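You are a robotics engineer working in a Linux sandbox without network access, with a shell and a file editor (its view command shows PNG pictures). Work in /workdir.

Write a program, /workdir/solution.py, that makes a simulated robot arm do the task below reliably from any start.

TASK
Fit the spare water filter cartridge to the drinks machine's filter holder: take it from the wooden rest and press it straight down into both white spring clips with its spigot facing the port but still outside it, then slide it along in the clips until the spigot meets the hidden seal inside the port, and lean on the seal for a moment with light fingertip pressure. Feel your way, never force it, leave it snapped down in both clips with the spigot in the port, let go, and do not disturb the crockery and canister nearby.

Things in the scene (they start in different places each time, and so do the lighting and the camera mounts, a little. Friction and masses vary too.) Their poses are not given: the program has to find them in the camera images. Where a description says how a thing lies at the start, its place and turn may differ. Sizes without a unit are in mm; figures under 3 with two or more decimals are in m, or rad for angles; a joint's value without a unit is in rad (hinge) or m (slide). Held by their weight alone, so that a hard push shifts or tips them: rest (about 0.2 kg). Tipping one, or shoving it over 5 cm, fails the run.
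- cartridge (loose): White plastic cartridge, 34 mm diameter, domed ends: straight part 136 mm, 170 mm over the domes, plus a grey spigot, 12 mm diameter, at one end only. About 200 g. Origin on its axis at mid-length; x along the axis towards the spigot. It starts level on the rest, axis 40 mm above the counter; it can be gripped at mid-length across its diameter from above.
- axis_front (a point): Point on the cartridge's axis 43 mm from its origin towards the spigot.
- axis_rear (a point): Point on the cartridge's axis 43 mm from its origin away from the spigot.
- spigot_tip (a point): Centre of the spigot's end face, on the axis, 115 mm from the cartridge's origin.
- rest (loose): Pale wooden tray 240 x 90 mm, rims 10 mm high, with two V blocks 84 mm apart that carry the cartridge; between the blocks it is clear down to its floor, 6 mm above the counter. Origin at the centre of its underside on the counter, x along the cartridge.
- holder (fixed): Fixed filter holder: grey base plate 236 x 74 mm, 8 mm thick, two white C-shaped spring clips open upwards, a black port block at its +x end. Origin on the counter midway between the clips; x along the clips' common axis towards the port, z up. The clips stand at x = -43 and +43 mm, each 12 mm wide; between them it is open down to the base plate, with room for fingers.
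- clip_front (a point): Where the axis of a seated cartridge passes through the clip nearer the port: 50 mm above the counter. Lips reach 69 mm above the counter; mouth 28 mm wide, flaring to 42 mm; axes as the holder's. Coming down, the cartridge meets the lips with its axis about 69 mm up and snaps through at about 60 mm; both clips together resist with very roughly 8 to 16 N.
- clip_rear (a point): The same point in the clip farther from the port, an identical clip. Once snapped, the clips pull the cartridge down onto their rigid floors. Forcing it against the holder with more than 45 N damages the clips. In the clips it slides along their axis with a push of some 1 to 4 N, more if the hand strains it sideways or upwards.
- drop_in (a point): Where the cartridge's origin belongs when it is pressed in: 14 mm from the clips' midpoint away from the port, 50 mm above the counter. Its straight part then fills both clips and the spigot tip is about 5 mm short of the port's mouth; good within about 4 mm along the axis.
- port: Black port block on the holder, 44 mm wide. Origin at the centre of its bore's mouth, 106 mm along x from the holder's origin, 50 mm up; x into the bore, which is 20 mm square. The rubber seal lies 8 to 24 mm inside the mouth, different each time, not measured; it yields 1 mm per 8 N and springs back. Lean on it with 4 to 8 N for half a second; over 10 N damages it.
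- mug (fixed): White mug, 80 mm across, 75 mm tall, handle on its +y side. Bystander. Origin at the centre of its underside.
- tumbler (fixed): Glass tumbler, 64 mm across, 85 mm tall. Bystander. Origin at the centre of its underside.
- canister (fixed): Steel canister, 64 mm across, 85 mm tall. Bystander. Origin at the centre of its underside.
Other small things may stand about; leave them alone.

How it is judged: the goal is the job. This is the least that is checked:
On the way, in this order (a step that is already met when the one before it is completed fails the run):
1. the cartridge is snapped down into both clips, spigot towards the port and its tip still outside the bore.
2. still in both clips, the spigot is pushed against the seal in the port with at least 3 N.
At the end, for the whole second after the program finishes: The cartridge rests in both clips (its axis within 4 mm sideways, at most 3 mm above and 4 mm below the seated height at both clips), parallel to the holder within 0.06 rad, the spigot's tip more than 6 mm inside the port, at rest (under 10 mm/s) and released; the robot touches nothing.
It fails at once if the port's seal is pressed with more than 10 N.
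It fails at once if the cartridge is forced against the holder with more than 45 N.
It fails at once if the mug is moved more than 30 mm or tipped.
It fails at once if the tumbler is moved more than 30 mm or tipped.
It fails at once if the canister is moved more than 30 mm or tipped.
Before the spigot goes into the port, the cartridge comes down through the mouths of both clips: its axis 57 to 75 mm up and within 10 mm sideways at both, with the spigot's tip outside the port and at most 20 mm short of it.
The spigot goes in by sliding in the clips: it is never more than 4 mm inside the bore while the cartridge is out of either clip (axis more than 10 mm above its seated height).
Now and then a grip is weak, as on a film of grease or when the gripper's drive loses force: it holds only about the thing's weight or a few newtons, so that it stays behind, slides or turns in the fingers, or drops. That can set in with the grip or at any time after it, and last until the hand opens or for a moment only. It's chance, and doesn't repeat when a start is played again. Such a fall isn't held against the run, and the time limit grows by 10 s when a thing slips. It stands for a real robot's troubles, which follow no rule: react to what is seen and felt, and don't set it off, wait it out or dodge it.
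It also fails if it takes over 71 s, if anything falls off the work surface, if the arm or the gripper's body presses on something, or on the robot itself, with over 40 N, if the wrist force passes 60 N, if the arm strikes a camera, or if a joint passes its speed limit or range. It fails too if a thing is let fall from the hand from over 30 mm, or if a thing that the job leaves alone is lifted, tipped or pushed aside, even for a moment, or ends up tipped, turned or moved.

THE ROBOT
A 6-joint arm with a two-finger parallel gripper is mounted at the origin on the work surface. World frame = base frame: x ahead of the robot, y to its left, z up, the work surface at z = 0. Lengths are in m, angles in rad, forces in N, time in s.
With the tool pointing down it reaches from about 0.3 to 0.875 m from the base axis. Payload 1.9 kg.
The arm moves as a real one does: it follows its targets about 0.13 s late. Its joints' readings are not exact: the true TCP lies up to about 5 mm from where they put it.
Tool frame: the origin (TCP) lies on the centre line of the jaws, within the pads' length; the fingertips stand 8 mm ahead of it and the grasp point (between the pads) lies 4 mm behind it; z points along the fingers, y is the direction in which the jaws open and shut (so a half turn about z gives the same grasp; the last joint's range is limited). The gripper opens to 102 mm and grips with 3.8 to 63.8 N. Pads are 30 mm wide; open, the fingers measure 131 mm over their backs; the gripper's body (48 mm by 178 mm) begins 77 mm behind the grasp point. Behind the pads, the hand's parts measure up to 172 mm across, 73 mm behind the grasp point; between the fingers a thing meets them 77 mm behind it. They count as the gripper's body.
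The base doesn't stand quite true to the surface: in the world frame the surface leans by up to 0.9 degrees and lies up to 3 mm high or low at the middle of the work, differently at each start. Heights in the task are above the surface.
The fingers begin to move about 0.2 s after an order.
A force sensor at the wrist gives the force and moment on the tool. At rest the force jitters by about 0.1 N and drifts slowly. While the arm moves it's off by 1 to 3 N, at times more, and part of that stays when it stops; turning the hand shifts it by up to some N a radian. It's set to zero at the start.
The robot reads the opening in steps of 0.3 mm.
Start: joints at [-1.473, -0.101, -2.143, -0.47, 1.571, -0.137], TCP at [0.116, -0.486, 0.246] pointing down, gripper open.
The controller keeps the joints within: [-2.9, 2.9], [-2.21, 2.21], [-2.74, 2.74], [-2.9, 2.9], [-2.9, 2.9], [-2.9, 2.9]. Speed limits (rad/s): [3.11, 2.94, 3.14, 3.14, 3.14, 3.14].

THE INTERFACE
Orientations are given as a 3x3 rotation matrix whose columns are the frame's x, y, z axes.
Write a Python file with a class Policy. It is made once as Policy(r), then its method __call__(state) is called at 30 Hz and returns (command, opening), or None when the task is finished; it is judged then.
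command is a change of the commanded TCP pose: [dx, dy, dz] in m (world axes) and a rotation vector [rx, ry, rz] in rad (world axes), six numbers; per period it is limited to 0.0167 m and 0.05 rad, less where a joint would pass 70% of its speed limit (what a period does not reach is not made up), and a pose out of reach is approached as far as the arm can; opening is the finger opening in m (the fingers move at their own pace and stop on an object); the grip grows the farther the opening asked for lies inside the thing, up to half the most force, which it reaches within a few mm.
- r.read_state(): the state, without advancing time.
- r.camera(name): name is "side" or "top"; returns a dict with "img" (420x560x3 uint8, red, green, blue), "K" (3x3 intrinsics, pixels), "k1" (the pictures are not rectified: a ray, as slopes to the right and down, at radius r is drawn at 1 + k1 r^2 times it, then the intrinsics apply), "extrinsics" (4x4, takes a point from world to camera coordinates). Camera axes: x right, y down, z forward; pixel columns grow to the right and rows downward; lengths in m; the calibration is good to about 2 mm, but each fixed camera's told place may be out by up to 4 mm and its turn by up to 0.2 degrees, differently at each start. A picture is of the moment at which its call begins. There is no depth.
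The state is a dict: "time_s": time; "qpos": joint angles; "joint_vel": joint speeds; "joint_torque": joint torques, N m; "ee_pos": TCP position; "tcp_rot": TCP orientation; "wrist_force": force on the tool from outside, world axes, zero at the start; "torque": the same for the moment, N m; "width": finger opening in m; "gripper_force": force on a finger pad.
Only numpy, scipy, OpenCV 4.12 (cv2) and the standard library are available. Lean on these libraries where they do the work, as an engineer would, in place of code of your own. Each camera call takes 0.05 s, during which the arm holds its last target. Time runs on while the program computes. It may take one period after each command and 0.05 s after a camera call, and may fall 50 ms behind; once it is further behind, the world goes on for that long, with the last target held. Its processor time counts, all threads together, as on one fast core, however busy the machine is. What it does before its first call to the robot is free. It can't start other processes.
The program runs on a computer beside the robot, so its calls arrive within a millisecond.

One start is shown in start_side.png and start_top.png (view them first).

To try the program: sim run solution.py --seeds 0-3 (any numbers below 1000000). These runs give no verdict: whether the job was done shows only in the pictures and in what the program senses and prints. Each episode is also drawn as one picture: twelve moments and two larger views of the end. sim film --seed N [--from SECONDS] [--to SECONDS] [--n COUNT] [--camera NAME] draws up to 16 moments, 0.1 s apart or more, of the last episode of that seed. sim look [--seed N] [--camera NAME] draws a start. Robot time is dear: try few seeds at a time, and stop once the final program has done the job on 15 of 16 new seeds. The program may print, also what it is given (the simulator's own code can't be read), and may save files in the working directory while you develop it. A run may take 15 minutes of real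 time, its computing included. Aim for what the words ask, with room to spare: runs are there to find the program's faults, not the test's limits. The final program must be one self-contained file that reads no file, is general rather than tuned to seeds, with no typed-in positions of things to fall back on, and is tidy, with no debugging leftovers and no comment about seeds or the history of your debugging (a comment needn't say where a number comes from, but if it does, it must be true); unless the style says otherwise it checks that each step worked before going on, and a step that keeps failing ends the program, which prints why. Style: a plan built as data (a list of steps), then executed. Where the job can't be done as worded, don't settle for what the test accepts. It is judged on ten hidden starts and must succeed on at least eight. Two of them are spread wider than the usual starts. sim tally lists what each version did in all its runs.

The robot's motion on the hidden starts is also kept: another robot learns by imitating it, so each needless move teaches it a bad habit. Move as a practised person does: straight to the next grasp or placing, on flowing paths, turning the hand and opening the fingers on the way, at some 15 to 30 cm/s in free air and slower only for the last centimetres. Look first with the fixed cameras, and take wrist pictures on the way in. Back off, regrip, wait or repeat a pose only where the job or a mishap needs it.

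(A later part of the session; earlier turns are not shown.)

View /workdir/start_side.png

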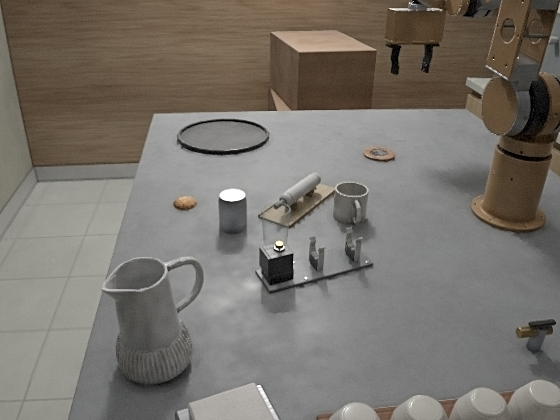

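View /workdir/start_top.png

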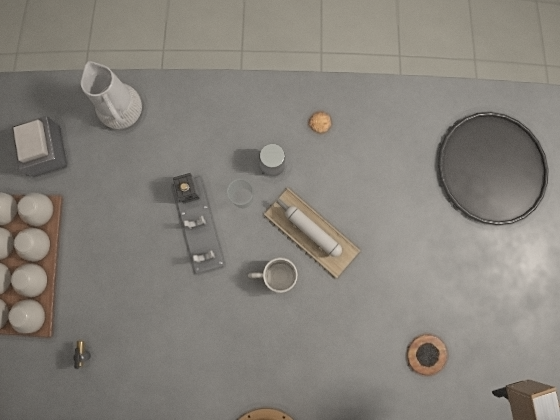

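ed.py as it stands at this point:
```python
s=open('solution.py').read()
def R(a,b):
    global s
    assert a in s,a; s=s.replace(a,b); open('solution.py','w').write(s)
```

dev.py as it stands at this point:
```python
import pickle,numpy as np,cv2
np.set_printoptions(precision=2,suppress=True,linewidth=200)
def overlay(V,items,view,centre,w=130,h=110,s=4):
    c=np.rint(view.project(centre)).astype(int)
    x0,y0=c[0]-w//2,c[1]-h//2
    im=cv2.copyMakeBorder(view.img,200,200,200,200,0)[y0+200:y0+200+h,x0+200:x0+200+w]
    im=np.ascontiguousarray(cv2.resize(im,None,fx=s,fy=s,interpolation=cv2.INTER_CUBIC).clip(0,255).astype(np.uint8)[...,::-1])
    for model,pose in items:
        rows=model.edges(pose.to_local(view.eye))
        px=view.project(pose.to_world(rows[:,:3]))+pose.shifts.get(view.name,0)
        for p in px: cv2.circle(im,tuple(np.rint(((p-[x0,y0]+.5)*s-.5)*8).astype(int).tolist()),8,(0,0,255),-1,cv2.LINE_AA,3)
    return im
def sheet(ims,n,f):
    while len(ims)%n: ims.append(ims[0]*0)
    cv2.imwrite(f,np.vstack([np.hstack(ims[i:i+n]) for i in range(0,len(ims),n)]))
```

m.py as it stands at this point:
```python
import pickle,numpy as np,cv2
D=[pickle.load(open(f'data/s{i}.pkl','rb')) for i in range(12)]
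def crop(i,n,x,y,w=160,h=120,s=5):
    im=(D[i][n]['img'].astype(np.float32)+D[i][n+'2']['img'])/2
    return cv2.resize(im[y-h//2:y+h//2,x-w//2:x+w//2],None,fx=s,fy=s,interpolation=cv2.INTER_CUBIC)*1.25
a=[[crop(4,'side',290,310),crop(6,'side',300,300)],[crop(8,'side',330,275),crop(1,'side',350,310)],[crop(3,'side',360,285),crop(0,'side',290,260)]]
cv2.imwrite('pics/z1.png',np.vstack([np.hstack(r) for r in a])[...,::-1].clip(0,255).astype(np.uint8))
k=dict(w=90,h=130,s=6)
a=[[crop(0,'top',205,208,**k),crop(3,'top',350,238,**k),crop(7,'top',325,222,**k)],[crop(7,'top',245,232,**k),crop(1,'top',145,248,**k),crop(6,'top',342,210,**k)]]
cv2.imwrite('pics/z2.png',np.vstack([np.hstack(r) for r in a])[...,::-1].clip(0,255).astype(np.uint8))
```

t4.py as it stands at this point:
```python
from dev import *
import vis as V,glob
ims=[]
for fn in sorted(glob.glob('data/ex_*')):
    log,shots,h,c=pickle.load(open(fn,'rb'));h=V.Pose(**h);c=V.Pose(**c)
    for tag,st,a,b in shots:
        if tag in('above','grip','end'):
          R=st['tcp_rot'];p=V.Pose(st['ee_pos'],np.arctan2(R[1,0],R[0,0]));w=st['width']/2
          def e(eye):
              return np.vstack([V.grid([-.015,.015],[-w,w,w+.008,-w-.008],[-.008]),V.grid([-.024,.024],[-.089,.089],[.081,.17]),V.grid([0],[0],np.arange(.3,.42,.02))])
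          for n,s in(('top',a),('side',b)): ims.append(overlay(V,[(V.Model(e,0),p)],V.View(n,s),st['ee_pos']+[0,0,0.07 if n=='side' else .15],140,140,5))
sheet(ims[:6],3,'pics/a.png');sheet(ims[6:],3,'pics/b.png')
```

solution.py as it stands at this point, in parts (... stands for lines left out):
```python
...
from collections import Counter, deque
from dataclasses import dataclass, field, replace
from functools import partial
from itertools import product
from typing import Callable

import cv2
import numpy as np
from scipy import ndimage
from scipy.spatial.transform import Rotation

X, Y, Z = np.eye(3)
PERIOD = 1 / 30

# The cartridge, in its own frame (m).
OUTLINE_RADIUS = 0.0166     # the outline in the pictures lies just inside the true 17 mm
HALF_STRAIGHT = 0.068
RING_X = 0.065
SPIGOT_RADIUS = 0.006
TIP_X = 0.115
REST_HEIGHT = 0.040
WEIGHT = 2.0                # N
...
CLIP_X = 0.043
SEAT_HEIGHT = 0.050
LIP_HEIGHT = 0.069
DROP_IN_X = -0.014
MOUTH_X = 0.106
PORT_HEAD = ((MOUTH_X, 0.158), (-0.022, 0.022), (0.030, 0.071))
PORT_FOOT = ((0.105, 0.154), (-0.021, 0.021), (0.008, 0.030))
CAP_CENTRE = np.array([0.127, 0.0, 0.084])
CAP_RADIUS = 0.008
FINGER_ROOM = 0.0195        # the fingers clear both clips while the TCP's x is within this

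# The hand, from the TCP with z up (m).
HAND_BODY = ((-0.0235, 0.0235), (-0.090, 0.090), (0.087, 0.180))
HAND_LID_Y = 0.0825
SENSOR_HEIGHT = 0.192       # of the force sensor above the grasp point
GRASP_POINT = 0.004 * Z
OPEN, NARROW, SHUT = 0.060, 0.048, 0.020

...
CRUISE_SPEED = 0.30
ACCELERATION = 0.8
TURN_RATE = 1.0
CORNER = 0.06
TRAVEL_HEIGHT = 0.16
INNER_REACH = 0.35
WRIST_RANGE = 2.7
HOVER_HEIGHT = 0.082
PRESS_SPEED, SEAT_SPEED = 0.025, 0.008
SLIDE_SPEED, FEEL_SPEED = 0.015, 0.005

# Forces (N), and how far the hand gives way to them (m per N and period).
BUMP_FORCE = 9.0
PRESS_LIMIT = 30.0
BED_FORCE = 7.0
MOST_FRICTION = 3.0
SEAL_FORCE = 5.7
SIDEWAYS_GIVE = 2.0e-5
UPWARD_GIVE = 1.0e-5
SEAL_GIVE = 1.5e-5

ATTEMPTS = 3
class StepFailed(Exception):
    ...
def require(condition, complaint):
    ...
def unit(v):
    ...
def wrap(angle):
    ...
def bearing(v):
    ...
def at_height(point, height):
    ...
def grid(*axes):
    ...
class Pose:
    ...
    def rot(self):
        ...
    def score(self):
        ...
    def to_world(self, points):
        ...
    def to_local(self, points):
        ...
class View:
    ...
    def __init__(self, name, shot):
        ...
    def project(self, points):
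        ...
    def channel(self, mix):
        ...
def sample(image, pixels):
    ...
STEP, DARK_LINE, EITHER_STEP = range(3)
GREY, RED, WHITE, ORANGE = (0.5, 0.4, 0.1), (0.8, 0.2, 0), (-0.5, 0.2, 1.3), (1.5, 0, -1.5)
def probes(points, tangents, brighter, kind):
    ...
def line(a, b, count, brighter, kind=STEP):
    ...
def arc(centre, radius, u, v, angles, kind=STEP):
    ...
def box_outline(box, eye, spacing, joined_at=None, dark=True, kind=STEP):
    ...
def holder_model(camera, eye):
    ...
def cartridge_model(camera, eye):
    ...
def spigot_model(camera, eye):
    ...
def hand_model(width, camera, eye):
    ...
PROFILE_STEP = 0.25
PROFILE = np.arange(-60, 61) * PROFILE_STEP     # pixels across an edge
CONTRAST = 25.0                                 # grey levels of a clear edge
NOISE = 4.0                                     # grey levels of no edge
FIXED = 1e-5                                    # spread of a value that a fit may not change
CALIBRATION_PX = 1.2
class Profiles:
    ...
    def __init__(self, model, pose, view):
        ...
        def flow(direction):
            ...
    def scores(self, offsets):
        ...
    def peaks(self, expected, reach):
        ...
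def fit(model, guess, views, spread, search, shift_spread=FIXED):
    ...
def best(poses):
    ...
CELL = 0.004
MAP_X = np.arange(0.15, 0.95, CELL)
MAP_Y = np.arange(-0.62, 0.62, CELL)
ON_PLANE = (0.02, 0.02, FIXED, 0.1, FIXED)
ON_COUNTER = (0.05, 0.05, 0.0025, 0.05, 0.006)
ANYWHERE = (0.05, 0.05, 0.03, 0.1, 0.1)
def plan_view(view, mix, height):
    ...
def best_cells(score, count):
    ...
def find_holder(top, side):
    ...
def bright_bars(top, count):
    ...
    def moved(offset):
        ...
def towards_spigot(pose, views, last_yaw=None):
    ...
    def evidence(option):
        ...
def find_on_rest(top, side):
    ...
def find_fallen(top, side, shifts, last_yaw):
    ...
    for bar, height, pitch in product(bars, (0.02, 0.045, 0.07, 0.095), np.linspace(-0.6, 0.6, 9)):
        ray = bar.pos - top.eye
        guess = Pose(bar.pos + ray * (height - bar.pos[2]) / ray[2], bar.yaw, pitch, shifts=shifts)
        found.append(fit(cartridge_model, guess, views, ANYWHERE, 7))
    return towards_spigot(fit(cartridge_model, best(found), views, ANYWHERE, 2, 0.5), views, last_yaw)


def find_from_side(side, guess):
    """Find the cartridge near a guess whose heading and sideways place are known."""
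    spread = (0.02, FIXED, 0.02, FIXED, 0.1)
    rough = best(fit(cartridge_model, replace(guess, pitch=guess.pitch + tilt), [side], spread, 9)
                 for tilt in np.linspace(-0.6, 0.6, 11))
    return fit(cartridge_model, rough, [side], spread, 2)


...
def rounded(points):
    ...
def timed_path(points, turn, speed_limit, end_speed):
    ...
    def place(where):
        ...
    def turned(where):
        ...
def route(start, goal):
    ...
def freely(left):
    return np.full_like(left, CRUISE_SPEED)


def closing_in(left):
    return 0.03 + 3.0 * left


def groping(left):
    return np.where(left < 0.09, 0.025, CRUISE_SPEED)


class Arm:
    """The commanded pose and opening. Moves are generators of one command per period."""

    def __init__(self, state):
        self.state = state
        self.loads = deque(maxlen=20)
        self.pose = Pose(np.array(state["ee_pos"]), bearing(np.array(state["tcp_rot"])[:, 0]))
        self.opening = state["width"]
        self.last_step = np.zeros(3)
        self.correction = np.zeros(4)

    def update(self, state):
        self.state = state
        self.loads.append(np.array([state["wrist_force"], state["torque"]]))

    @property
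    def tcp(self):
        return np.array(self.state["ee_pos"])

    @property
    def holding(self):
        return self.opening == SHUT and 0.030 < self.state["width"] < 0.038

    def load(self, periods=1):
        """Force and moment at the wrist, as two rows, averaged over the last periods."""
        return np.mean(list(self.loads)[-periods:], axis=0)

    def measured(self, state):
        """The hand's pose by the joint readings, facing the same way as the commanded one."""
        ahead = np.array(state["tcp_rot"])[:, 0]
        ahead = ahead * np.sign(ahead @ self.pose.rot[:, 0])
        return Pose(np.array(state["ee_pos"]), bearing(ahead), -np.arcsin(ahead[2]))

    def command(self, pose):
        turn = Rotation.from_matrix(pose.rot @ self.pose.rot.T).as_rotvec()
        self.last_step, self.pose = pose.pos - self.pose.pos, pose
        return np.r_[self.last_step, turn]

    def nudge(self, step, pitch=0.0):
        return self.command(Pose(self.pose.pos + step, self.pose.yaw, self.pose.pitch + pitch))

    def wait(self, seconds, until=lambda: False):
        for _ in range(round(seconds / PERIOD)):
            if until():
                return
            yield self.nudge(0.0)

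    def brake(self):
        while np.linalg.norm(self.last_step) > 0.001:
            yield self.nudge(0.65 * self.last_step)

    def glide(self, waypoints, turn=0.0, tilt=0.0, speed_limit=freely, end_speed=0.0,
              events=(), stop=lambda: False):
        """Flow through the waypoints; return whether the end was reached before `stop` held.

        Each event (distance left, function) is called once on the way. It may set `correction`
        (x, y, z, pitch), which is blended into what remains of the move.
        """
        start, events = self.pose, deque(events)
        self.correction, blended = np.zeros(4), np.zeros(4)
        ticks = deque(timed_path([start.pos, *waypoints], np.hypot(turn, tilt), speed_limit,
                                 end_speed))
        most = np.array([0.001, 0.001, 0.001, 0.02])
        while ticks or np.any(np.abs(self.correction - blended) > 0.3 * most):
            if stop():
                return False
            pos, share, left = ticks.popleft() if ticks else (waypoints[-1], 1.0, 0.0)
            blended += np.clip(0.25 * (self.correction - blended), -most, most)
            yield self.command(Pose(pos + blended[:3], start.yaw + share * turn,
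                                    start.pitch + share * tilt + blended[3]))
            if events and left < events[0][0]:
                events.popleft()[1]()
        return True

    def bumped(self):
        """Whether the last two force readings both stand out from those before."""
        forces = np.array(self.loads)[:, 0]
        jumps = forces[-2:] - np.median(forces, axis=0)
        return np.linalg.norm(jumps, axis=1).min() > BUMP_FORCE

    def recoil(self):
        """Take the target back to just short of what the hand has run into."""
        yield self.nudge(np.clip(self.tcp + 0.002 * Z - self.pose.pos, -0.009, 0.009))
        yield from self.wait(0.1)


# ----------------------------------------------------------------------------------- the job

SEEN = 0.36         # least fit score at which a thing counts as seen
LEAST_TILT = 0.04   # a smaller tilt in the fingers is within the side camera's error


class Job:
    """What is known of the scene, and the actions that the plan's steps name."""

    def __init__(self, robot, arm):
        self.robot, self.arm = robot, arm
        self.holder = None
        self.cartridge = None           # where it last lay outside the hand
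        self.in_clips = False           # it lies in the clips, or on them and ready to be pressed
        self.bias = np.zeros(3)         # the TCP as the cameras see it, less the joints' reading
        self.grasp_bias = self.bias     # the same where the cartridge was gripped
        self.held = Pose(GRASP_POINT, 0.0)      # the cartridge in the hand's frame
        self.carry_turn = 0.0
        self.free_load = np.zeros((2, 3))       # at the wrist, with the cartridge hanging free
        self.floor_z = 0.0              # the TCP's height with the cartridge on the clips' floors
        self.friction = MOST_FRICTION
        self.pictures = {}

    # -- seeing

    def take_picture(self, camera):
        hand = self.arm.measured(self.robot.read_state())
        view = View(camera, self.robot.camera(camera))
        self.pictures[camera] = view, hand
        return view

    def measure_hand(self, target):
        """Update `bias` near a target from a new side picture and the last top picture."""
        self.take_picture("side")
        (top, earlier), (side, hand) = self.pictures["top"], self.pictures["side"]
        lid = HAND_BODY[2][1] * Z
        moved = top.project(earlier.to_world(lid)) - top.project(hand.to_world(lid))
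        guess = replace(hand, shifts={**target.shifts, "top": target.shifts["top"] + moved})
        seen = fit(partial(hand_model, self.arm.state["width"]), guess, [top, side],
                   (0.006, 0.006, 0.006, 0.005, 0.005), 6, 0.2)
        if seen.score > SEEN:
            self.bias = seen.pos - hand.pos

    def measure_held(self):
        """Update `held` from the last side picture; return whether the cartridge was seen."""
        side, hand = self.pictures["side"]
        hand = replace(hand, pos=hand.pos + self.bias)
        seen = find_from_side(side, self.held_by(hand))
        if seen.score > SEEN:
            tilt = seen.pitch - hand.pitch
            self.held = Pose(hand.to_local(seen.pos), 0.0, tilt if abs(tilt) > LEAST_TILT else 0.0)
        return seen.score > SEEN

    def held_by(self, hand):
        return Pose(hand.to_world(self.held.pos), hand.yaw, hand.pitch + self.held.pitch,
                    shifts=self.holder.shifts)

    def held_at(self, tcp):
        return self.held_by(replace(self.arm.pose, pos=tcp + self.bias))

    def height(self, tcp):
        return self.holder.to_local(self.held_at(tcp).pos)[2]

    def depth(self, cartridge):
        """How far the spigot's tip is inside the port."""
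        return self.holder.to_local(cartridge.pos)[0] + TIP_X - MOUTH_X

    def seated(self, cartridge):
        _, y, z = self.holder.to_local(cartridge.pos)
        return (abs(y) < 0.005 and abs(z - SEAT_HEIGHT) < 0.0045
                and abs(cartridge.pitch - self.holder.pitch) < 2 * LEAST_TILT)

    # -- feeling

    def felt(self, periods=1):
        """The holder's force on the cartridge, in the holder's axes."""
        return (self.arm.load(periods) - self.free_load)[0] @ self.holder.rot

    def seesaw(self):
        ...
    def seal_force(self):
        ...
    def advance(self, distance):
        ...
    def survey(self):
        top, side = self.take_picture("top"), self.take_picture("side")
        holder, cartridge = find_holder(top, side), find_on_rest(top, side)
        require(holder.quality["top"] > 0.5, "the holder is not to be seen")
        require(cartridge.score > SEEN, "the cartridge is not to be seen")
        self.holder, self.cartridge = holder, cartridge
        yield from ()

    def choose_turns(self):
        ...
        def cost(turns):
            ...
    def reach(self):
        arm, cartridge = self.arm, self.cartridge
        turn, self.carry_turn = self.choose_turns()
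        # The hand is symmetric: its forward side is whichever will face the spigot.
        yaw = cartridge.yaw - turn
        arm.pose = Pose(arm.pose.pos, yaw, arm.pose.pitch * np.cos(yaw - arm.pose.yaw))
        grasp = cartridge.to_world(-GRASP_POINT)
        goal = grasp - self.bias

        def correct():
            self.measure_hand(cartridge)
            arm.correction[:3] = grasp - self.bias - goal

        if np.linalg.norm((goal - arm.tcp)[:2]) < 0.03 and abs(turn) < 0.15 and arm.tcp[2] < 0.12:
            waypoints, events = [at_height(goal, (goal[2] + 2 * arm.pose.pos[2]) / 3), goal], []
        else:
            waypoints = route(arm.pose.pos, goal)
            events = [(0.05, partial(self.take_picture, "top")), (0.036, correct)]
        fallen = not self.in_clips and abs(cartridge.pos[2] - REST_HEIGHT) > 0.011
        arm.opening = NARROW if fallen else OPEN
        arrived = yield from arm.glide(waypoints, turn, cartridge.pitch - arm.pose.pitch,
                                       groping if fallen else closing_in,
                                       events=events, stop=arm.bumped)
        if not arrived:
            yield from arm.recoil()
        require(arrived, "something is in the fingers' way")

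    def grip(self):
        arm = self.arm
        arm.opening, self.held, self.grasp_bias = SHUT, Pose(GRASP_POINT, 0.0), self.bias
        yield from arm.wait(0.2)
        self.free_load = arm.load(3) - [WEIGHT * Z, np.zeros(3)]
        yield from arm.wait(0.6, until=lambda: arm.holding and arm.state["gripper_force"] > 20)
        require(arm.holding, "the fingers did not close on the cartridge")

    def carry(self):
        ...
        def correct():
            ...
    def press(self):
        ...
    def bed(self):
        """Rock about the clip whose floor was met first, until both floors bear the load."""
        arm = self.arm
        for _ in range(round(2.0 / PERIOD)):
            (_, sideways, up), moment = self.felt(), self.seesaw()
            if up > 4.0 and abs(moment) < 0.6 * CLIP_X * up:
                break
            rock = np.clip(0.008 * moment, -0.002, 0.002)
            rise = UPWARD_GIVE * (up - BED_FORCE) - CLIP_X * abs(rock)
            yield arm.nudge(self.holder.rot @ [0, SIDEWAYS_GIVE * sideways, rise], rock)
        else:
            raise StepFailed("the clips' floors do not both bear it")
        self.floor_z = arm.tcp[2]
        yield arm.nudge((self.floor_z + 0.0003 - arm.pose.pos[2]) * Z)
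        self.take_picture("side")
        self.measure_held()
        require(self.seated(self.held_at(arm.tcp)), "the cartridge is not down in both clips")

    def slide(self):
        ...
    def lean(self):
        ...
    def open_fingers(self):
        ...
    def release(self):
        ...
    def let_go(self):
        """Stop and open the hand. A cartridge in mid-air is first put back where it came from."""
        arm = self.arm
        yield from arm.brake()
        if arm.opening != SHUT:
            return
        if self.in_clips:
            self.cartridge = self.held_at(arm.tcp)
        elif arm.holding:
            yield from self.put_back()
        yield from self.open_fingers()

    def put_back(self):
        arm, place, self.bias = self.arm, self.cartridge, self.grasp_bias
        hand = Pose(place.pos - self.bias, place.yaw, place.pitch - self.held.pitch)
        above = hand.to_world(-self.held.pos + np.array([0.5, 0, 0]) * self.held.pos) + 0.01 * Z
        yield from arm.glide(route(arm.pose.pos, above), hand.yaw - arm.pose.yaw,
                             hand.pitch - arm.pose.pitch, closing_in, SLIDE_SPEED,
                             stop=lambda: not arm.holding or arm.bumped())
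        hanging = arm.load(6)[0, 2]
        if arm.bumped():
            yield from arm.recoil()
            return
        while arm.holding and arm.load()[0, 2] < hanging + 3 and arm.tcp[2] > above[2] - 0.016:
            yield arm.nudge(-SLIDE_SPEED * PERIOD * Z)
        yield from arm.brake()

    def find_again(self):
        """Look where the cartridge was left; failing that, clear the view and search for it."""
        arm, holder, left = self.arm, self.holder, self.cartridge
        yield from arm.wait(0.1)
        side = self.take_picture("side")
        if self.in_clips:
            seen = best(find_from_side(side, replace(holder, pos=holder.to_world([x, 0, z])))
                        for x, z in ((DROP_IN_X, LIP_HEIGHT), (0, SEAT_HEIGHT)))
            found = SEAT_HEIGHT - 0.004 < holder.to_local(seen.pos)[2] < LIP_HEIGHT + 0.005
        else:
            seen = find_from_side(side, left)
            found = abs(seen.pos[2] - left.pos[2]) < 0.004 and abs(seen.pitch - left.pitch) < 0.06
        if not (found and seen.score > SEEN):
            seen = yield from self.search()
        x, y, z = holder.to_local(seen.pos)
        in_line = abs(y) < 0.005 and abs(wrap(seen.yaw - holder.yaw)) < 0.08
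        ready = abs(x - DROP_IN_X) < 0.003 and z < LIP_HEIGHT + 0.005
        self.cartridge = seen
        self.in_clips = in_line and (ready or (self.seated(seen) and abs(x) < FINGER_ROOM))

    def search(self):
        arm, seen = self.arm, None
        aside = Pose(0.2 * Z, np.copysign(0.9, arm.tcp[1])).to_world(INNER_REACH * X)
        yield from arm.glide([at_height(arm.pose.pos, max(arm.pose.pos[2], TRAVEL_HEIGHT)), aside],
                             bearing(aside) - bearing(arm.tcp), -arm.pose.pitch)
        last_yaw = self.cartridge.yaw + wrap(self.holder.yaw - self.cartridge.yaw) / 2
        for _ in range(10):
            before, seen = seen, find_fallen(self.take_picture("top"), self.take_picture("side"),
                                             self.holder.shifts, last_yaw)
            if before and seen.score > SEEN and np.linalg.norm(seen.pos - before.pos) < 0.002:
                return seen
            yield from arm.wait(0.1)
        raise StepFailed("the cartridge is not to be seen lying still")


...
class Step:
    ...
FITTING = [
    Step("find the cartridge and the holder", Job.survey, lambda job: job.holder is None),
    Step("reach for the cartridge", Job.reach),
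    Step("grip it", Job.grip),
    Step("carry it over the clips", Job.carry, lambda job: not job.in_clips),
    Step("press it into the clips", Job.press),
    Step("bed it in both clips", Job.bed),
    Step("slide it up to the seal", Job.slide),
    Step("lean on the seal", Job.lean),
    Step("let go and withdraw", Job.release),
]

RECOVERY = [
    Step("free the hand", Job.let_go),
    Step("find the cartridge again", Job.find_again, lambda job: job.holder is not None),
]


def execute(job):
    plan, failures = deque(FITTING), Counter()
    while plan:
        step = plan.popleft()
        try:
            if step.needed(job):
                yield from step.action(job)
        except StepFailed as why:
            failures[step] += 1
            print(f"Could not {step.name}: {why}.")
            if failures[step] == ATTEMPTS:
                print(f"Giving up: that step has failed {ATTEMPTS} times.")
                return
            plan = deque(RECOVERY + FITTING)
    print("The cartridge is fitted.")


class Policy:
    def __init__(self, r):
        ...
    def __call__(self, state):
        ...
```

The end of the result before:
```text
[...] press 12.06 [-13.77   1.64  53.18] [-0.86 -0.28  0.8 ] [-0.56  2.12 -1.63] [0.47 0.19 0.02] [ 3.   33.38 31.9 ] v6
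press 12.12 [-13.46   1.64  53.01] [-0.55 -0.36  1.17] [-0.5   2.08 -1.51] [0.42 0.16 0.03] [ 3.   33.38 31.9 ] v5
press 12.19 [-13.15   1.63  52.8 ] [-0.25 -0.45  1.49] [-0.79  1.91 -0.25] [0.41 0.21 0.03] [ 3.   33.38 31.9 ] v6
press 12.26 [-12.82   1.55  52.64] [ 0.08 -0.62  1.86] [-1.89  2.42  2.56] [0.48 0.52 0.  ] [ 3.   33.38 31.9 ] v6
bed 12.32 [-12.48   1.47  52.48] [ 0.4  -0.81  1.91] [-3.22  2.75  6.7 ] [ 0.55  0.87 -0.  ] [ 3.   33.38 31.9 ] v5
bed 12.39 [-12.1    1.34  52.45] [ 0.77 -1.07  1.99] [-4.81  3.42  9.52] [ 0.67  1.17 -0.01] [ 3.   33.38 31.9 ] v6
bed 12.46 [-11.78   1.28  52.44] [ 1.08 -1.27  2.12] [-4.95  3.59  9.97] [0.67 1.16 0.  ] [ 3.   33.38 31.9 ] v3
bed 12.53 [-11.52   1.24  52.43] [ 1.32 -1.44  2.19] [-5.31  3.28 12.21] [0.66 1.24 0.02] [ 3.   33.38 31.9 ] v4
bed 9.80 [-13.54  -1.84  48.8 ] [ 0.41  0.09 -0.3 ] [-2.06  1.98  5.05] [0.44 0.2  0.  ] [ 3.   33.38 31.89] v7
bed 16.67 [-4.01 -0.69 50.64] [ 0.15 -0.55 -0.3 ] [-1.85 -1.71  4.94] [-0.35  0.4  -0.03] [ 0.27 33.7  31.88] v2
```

```bash
cd /workdir; python3 - <<'E'
from ed import R
import ed
R('''def find_from_side(side, guess):''','''def find_rims(top, near, radius, height):
    """Centres of the round rims of this size that stand near a place."""
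    cell = 0.002
    xs, ys = (middle + cell * np.arange(-100, 101) for middle in near[:2])
    plan = sample(top.channel(GREY), top.project(grid(xs, ys, [height])).reshape(201, 201, 2))
    slope = (ndimage.gaussian_filter(plan, 0.8, order=(1, 0))
             + 1j * ndimage.gaussian_filter(plan, 0.8, order=(0, 1)))
    # Squaring makes the two senses of an edge alike; a rim's edges all face its centre.
    edges = slope ** 2 / (np.abs(slope) ** 2 + 1.0)
    spokes = (grid(*[cell * np.arange(-24, 25)] * 2) @ [1, 1j]).reshape(49, 49)
    on_rim = np.abs(np.abs(spokes) - radius) < 1.5 * cell
    score = signal.fftconvolve(edges, on_rim * np.exp(-2j * np.angle(spokes)), "same").real
    return [np.array([xs[i], ys[j], 0.0]) for i, j in best_cells(score, 4)
            if score[i, j] > 0.4 * on_rim.sum()]


def find_from_side(side, guess):''')
R('import ndimage','import ndimage, signal')
E
cat > t8.py <<'E'
from dev import *
src=open('solution.py').read().replace("np.array([xs[i], ys[j], 0.0])","np.array([xs[i], ys[j], score[i,j]/on_rim.sum()])").replace('> 0.4 * on_rim','> 0.22 * on_rim')
open('tmpv.py','w').write(src);import tmpv as V
ims=[]
for i in range(12):
    d=pickle.load(open(f'data/s{i}.pkl','rb'));top=V.View('top',d['top']);im=cv2.resize(d['top']['img'][...,::-1],None,fx=2,fy=2,interpolation=cv2.INTER_CUBIC)
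    for r,h,col in((.031,.085,(0,0,255)),(.039,.075,(255,0,0))):
        for c in V.find_rims(top,[.53,0],r,h):
            p=(top.project(np.r_[c[:2],h])*2+1).astype(int);cv2.circle(im,p.tolist(),int(r*880),col);cv2.putText(im,'%.2f'%c[2],(p+[-15,12*(h<.08)]).tolist(),0,.45,col)
    ims.append(im[220:680,320:780])
sheet(ims,4,'pics/a.png')
E
python3 t8.py
```

View /workdir/pics/a.png

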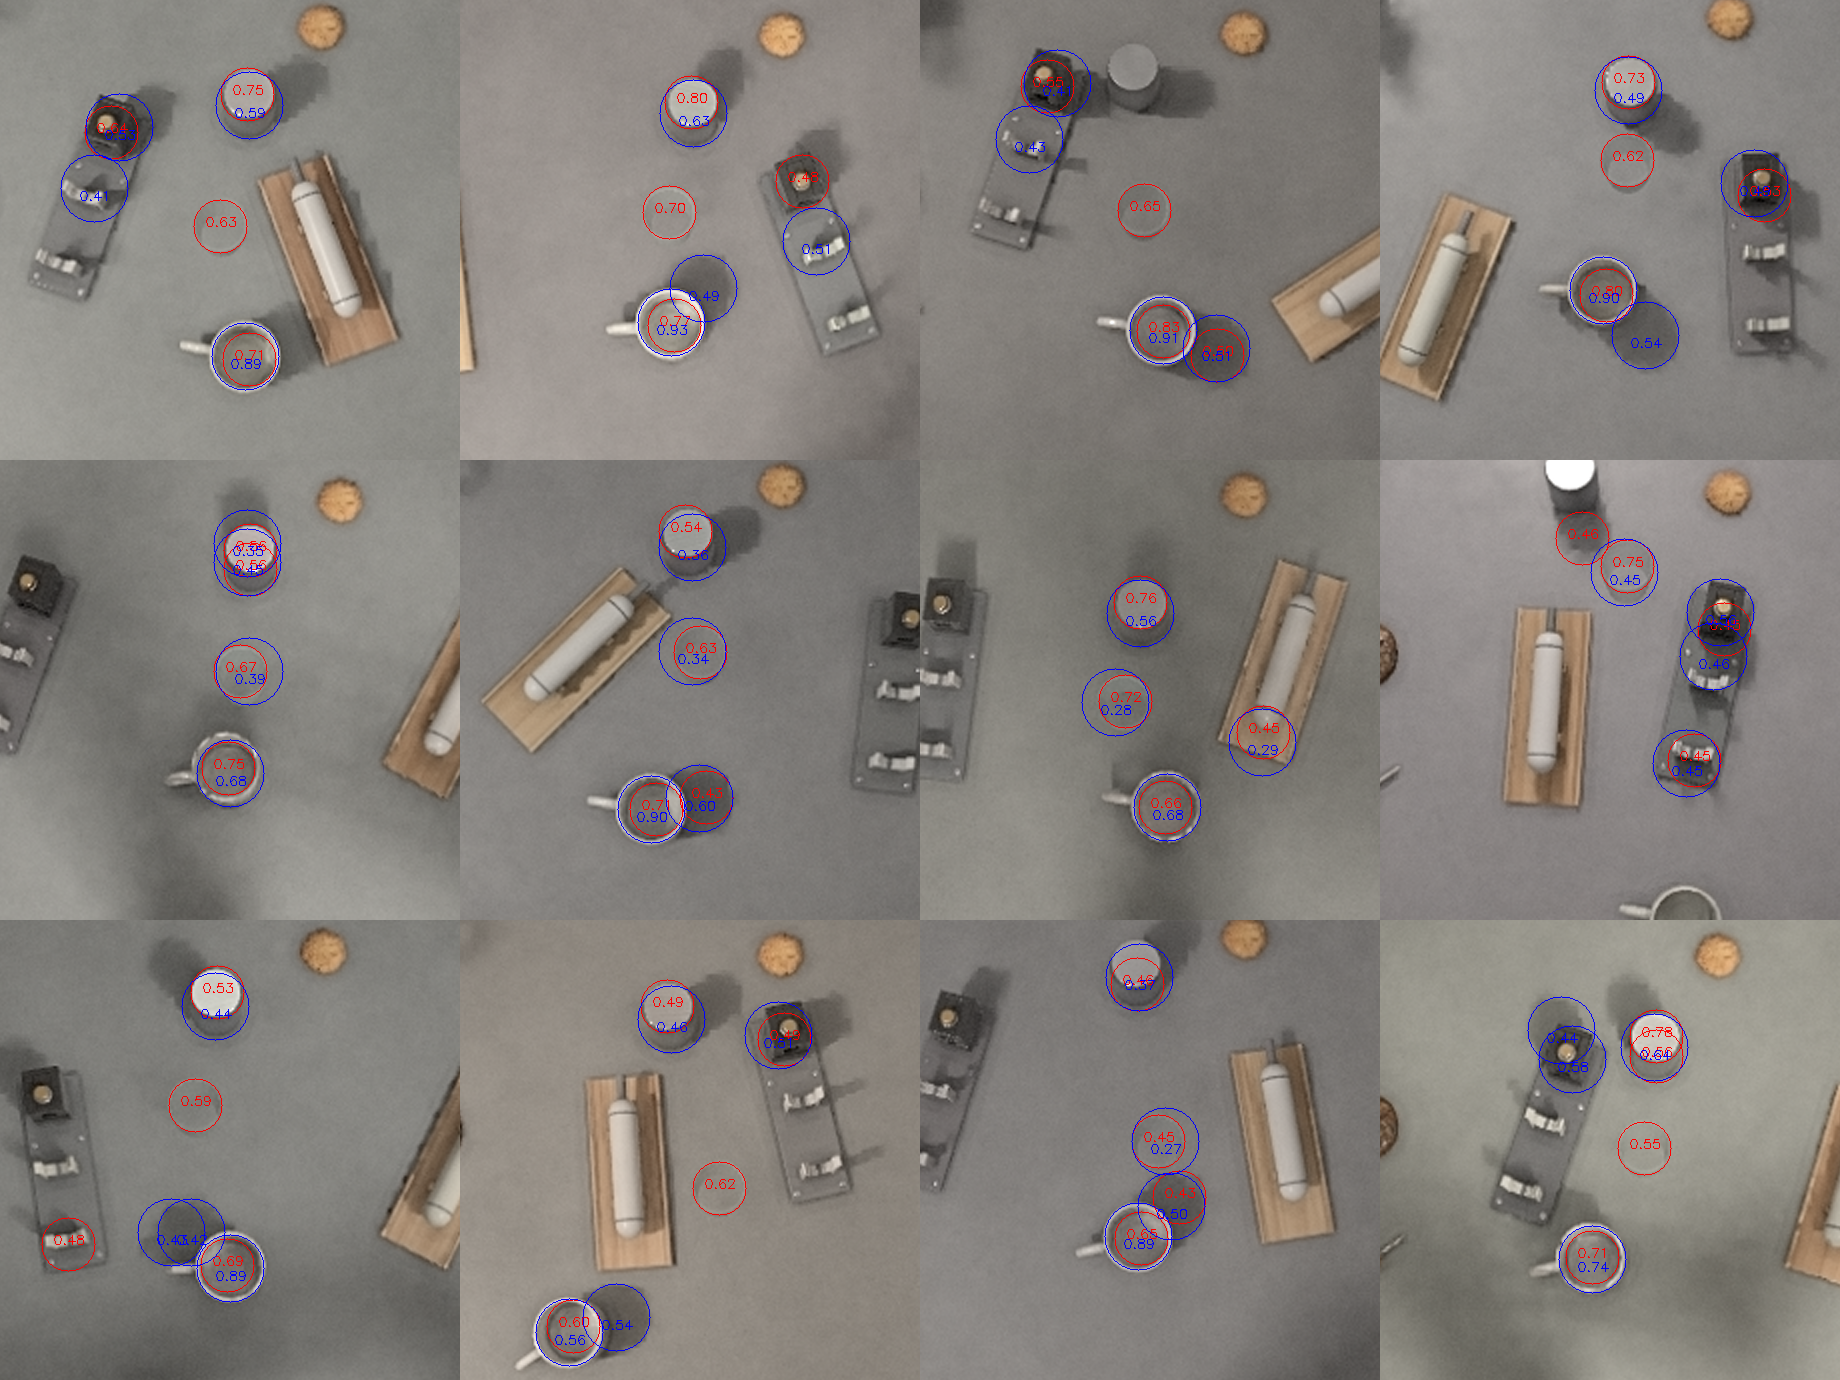

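```bash
cd /workdir; grep -c "def find_rims" solution.py; python3 - <<'E'
from ed import R
import ed
def B(a,b,new):
    s=ed.s; R(s[s.index(a):s.index(b)],new)
B('def find_rims','def find_from_side','''def round_rims(top, near, radius, height):
    """Where rims of this size seem to stand around a place, the clearest first."""
    cell = 0.002
    xs, ys = (middle + cell * np.arange(-160, 161) for middle in near[:2])
    plan = sample(top.channel(GREY), top.project(grid(xs, ys, [height])).reshape(len(xs), -1, 2))
    slope = (ndimage.gaussian_filter(plan, 0.8, order=(1, 0))
             + 1j * ndimage.gaussian_filter(plan, 0.8, order=(0, 1)))
    # Squaring makes the two senses of an edge alike; a rim's edges all face its centre.
    edges = slope ** 2 / (np.abs(slope) ** 2 + 0.7)
    spokes = (grid(*[cell * np.arange(-24, 25)] * 2) @ [1, 1j]).reshape(49, 49)
    on_rim = np.abs(np.abs(spokes) - radius + cell / 2) < 1.5 * cell
    score = signal.fftconvolve(edges, on_rim * np.exp(-2j * np.angle(spokes)), "same").real
    return [np.array([xs[i], ys[j], 0.0]) for i, j in best_cells(score, 20)]


def find_obstacles(top, holder, rest):
    """What stands in a finger's way, as discs (centre, radius) on the counter."""
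    discs = [(frame.to_world([x, y, 0]), 0.012) for frame, x, y
             in product((holder, rest), (-CLIP_X, CLIP_X), (-0.012, 0.012))]
    discs.append((holder.to_world(np.mean(PORT_HEAD, 1)), 0.032))
    for radius, height, has_handle in BYSTANDERS:
        for centre in round_rims(top, (holder.pos + rest.pos) / 2, radius, height):
            if all(np.linalg.norm((centre - other)[:2]) > radius + size for other, size in discs):
                discs.append((centre, radius))
                if has_handle:
                    discs.append((centre + (radius + 0.016) * Y, 0.018))
                break
    return discs


def finger_clearance(cartridge, along, obstacles):
    """The gap round the opened fingers for a grip this far along the cartridge."""
    def gap(centre, radius):
        x, y, _ = Pose(cartridge.to_world(along * X), cartridge.yaw).to_local(centre)
        return np.hypot(max(abs(x) - 0.015, 0), max(abs(y) - NARROW / 2 - 0.015, 0)) - radius

    return min(gap(*disc) for disc in obstacles)


''')
R('''# The hand, from''','''# Mug, tumbler and canister: radius (m), height (m) and whether it has a handle, on its +y side.
BYSTANDERS = ((0.040, 0.075, True), (0.032, 0.085, False), (0.032, 0.085, False))

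# The hand, from''')
B('def groping','class Arm','''def groping(left):
    """Slow where the fingertips pass the tops of the things around, and near the counter."""
    return np.interp(left, [0.008, 0.025, 0.045, 0.055, 0.085, 0.16],
                     [0.015, 0.05, 0.05, 0.015, 0.015, CRUISE_SPEED])


''')
R('''        self.grasp_bias = self.bias     # the same where the cartridge was gripped
''','''        self.rest_bias = None           # the same over the rest
''')
R('''        self.cartridge = None           # where''','''        self.on_rest = None             # where the cartridge lay at the start
        self.overview = None            # the top picture of that moment
        self.cartridge = None           # where''')
R('''        self.holder, self.cartridge = holder, cartridge
''','''        self.holder, self.on_rest, self.cartridge, self.overview = holder, cartridge, cartridge, top
''')
B('        grasp = cartridge.to_world(-GRASP_POINT)','    def carry','''        grasp = cartridge.to_world(-self.held.pos)
        goal = grasp - self.bias
        fallen = self.fallen()

        def correct():
            self.measure_hand(cartridge)
            arm.correction[:3] = grasp - self.bias - goal

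        if np.linalg.norm((goal - arm.tcp)[:2]) < 0.03 and abs(turn) < 0.15 and arm.tcp[2] < 0.12:
            waypoints, events = [at_height(goal, (goal[2] + 2 * arm.pose.pos[2]) / 3), goal], []
        else:
            waypoints = route(arm.pose.pos, goal)
            events = zip((0.085, 0.083) if fallen else (0.05, 0.036),
                         (partial(self.take_picture, "top"), correct))
        arm.opening = NARROW if fallen or self.in_clips else OPEN
        arrived = yield from arm.glide(waypoints, turn, cartridge.pitch - arm.pose.pitch,
                                       groping if fallen else closing_in,
                                       events=events, stop=arm.bumped)
        if self.rest_bias is None:
            self.rest_bias = self.bias
        if not arrived:
            yield from arm.recoil()
        require(arrived, "something is in the fingers' way")

    def grip(self):
        arm = self.arm
        arm.opening = SHUT
        yield from arm.wait(0.2)
        self.free_load = arm.load(3) - [WEIGHT * Z, np.zeros(3)]
        yield from arm.wait(0.6, until=lambda: arm.holding and arm.state["gripper_force"] > 20)
        require(arm.holding, "the fingers did not close on the cartridge")

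''')
R('''    # -- feeling
''','''    def fallen(self):
        """Whether the cartridge lies neither on its rest nor on the holder."""
        on_rest = np.abs(self.on_rest.to_local(self.cartridge.pos)) < [0.04, 0.015, 0.008]
        on_holder = np.abs(self.holder.to_local(self.cartridge.pos) - 0.06 * Z) < [0.02, 0.01, 0.02]
        return not (on_rest.all() or on_holder.all())

    def off_centre(self):
        return abs(self.held.pos[0]) > 0.004

    # -- feeling
''')
R('''        arm = self.arm
        for _ in range(round(2.0 / PERIOD)):
            (_, sideways''','''        arm = self.arm
        for _ in range(round(2.0 / PERIOD)):
            (_, sideways''')
R('- CLIP_X * abs(rock)','- 0.5 * CLIP_X * abs(rock)')
R('BED_FORCE = 7.0','BED_FORCE = 5.5')
R('abs(x - DROP_IN_X) < 0.003','abs(x - DROP_IN_X) < 0.0025')
R('first put back where it came from.','first put back on its rest.')
B('    def put_back','    def find_again','''    def put_back(self):
        """Lay the cartridge level on both V blocks, the fingers between or beyond them."""
        arm, place, self.bias = self.arm, self.on_rest, self.rest_bias
        grip_x = -self.held.pos[0]
        beyond = abs(grip_x) > CLIP_X
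        fingers_x = np.copysign(0.07, grip_x) if beyond else np.clip(grip_x, -0.016, 0.016)
        self.cartridge = place = replace(place, pos=place.to_world((fingers_x - grip_x) * X))
        hand = Pose(place.pos - self.bias, place.yaw, place.pitch - self.held.pitch)
        above = hand.to_world(-self.held.pos) + 0.01 * Z
        yield from arm.glide(route(arm.pose.pos, above), wrap(hand.yaw - arm.pose.yaw),
                             hand.pitch - arm.pose.pitch, closing_in, SLIDE_SPEED,
                             stop=lambda: not arm.holding or arm.bumped())
        if arm.bumped():
            yield from arm.recoil()
            return
        hanging = arm.load(6)[0, 2]
        while arm.holding and arm.load()[0, 2] < hanging + 3 and arm.tcp[2] > above[2] - 0.016:
            yield arm.nudge(-SLIDE_SPEED * PERIOD * Z)
        yield arm.nudge((arm.tcp - arm.pose.pos) * Z)

''')
R('''    def search(self):''','''    def choose_grip(self):
        """Grip at mid-length, or else as near to it as there is room for the fingers."""
        cartridge, along = self.cartridge, 0.0
        shifted = abs(self.on_rest.to_local(cartridge.pos)[0]) > 0.012
        if not self.in_clips and (shifted or self.fallen()):
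            obstacles = find_obstacles(self.overview, self.holder, self.on_rest)
            room = {x: min(finger_clearance(cartridge, x, obstacles), 0.005)
                    for x in sorted(0.005 * np.arange(-12, 13), key=abs)}
            along = max(room, key=room.get)
            require(room[along] > -0.002, "there is no room for the fingers")
        # On the counter a higher grip keeps the fingertips above the tray and the base plate.
        self.held = Pose(-along * X + (GRASP_POINT if cartridge.pos[2] > 0.03 else 0.0), 0.0)
        yield from ()

    def search(self):''')
B('RECOVERY = [','def execute','''RECOVERY = [
    Step("free the hand", Job.let_go),
    Step("find the cartridge again", Job.find_again),
    Step("choose a new grip", Job.choose_grip),
    Step("reach for its free end", Job.reach, Job.off_centre),
    Step("grip its free end", Job.grip, Job.off_centre),
    Step("lay it on the rest", Job.let_go, Job.off_centre),
    Step("find it on the rest", Job.find_again, Job.off_centre),
    Step("choose a grip at mid-length", Job.centre_grip, Job.off_centre),
]


''')
R('''        shifted = abs(self.on_rest.to_local(cartridge.pos)[0]) > 0.012
        if not self.in_clips and (shifted or self.fallen()):''','''        if self.fallen():''')
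R('''    def search(self):''','''    def centre_grip(self):
        yield from self.choose_grip()
        require(not self.off_centre(), "its middle is still hemmed in")

    def search(self):''')
R('plan = deque(RECOVERY + FITTING)','plan = deque((RECOVERY if job.holder else []) + FITTING)')
E
cat > t8.py <<'E'
from dev import *
import solution as V,time
ims=[]
for i in range(12):
    d=pickle.load(open(f'data/s{i}.pkl','rb'));top=V.View('top',d['top']);side=V.View('side',d['side']);im=cv2.resize(d['top']['img'][...,::-1],None,fx=1.5,fy=1.5,interpolation=cv2.INTER_CUBIC)
    for c,r in V.find_obstacles(top,V.find_holder(top,side),V.find_on_rest(top,side)):
        p=(top.project(np.r_[c[:2],.08 if r>.015 else .04])*1.5+.7).astype(int);cv2.circle(im,p.tolist(),int(r*660),(0,0,255))
    ims.append(im[140:550,190:660])
sheet(ims,4,'pics/a.png')
E
python3 t8.py
```

View /workdir/pics/a.png

```text
1
```

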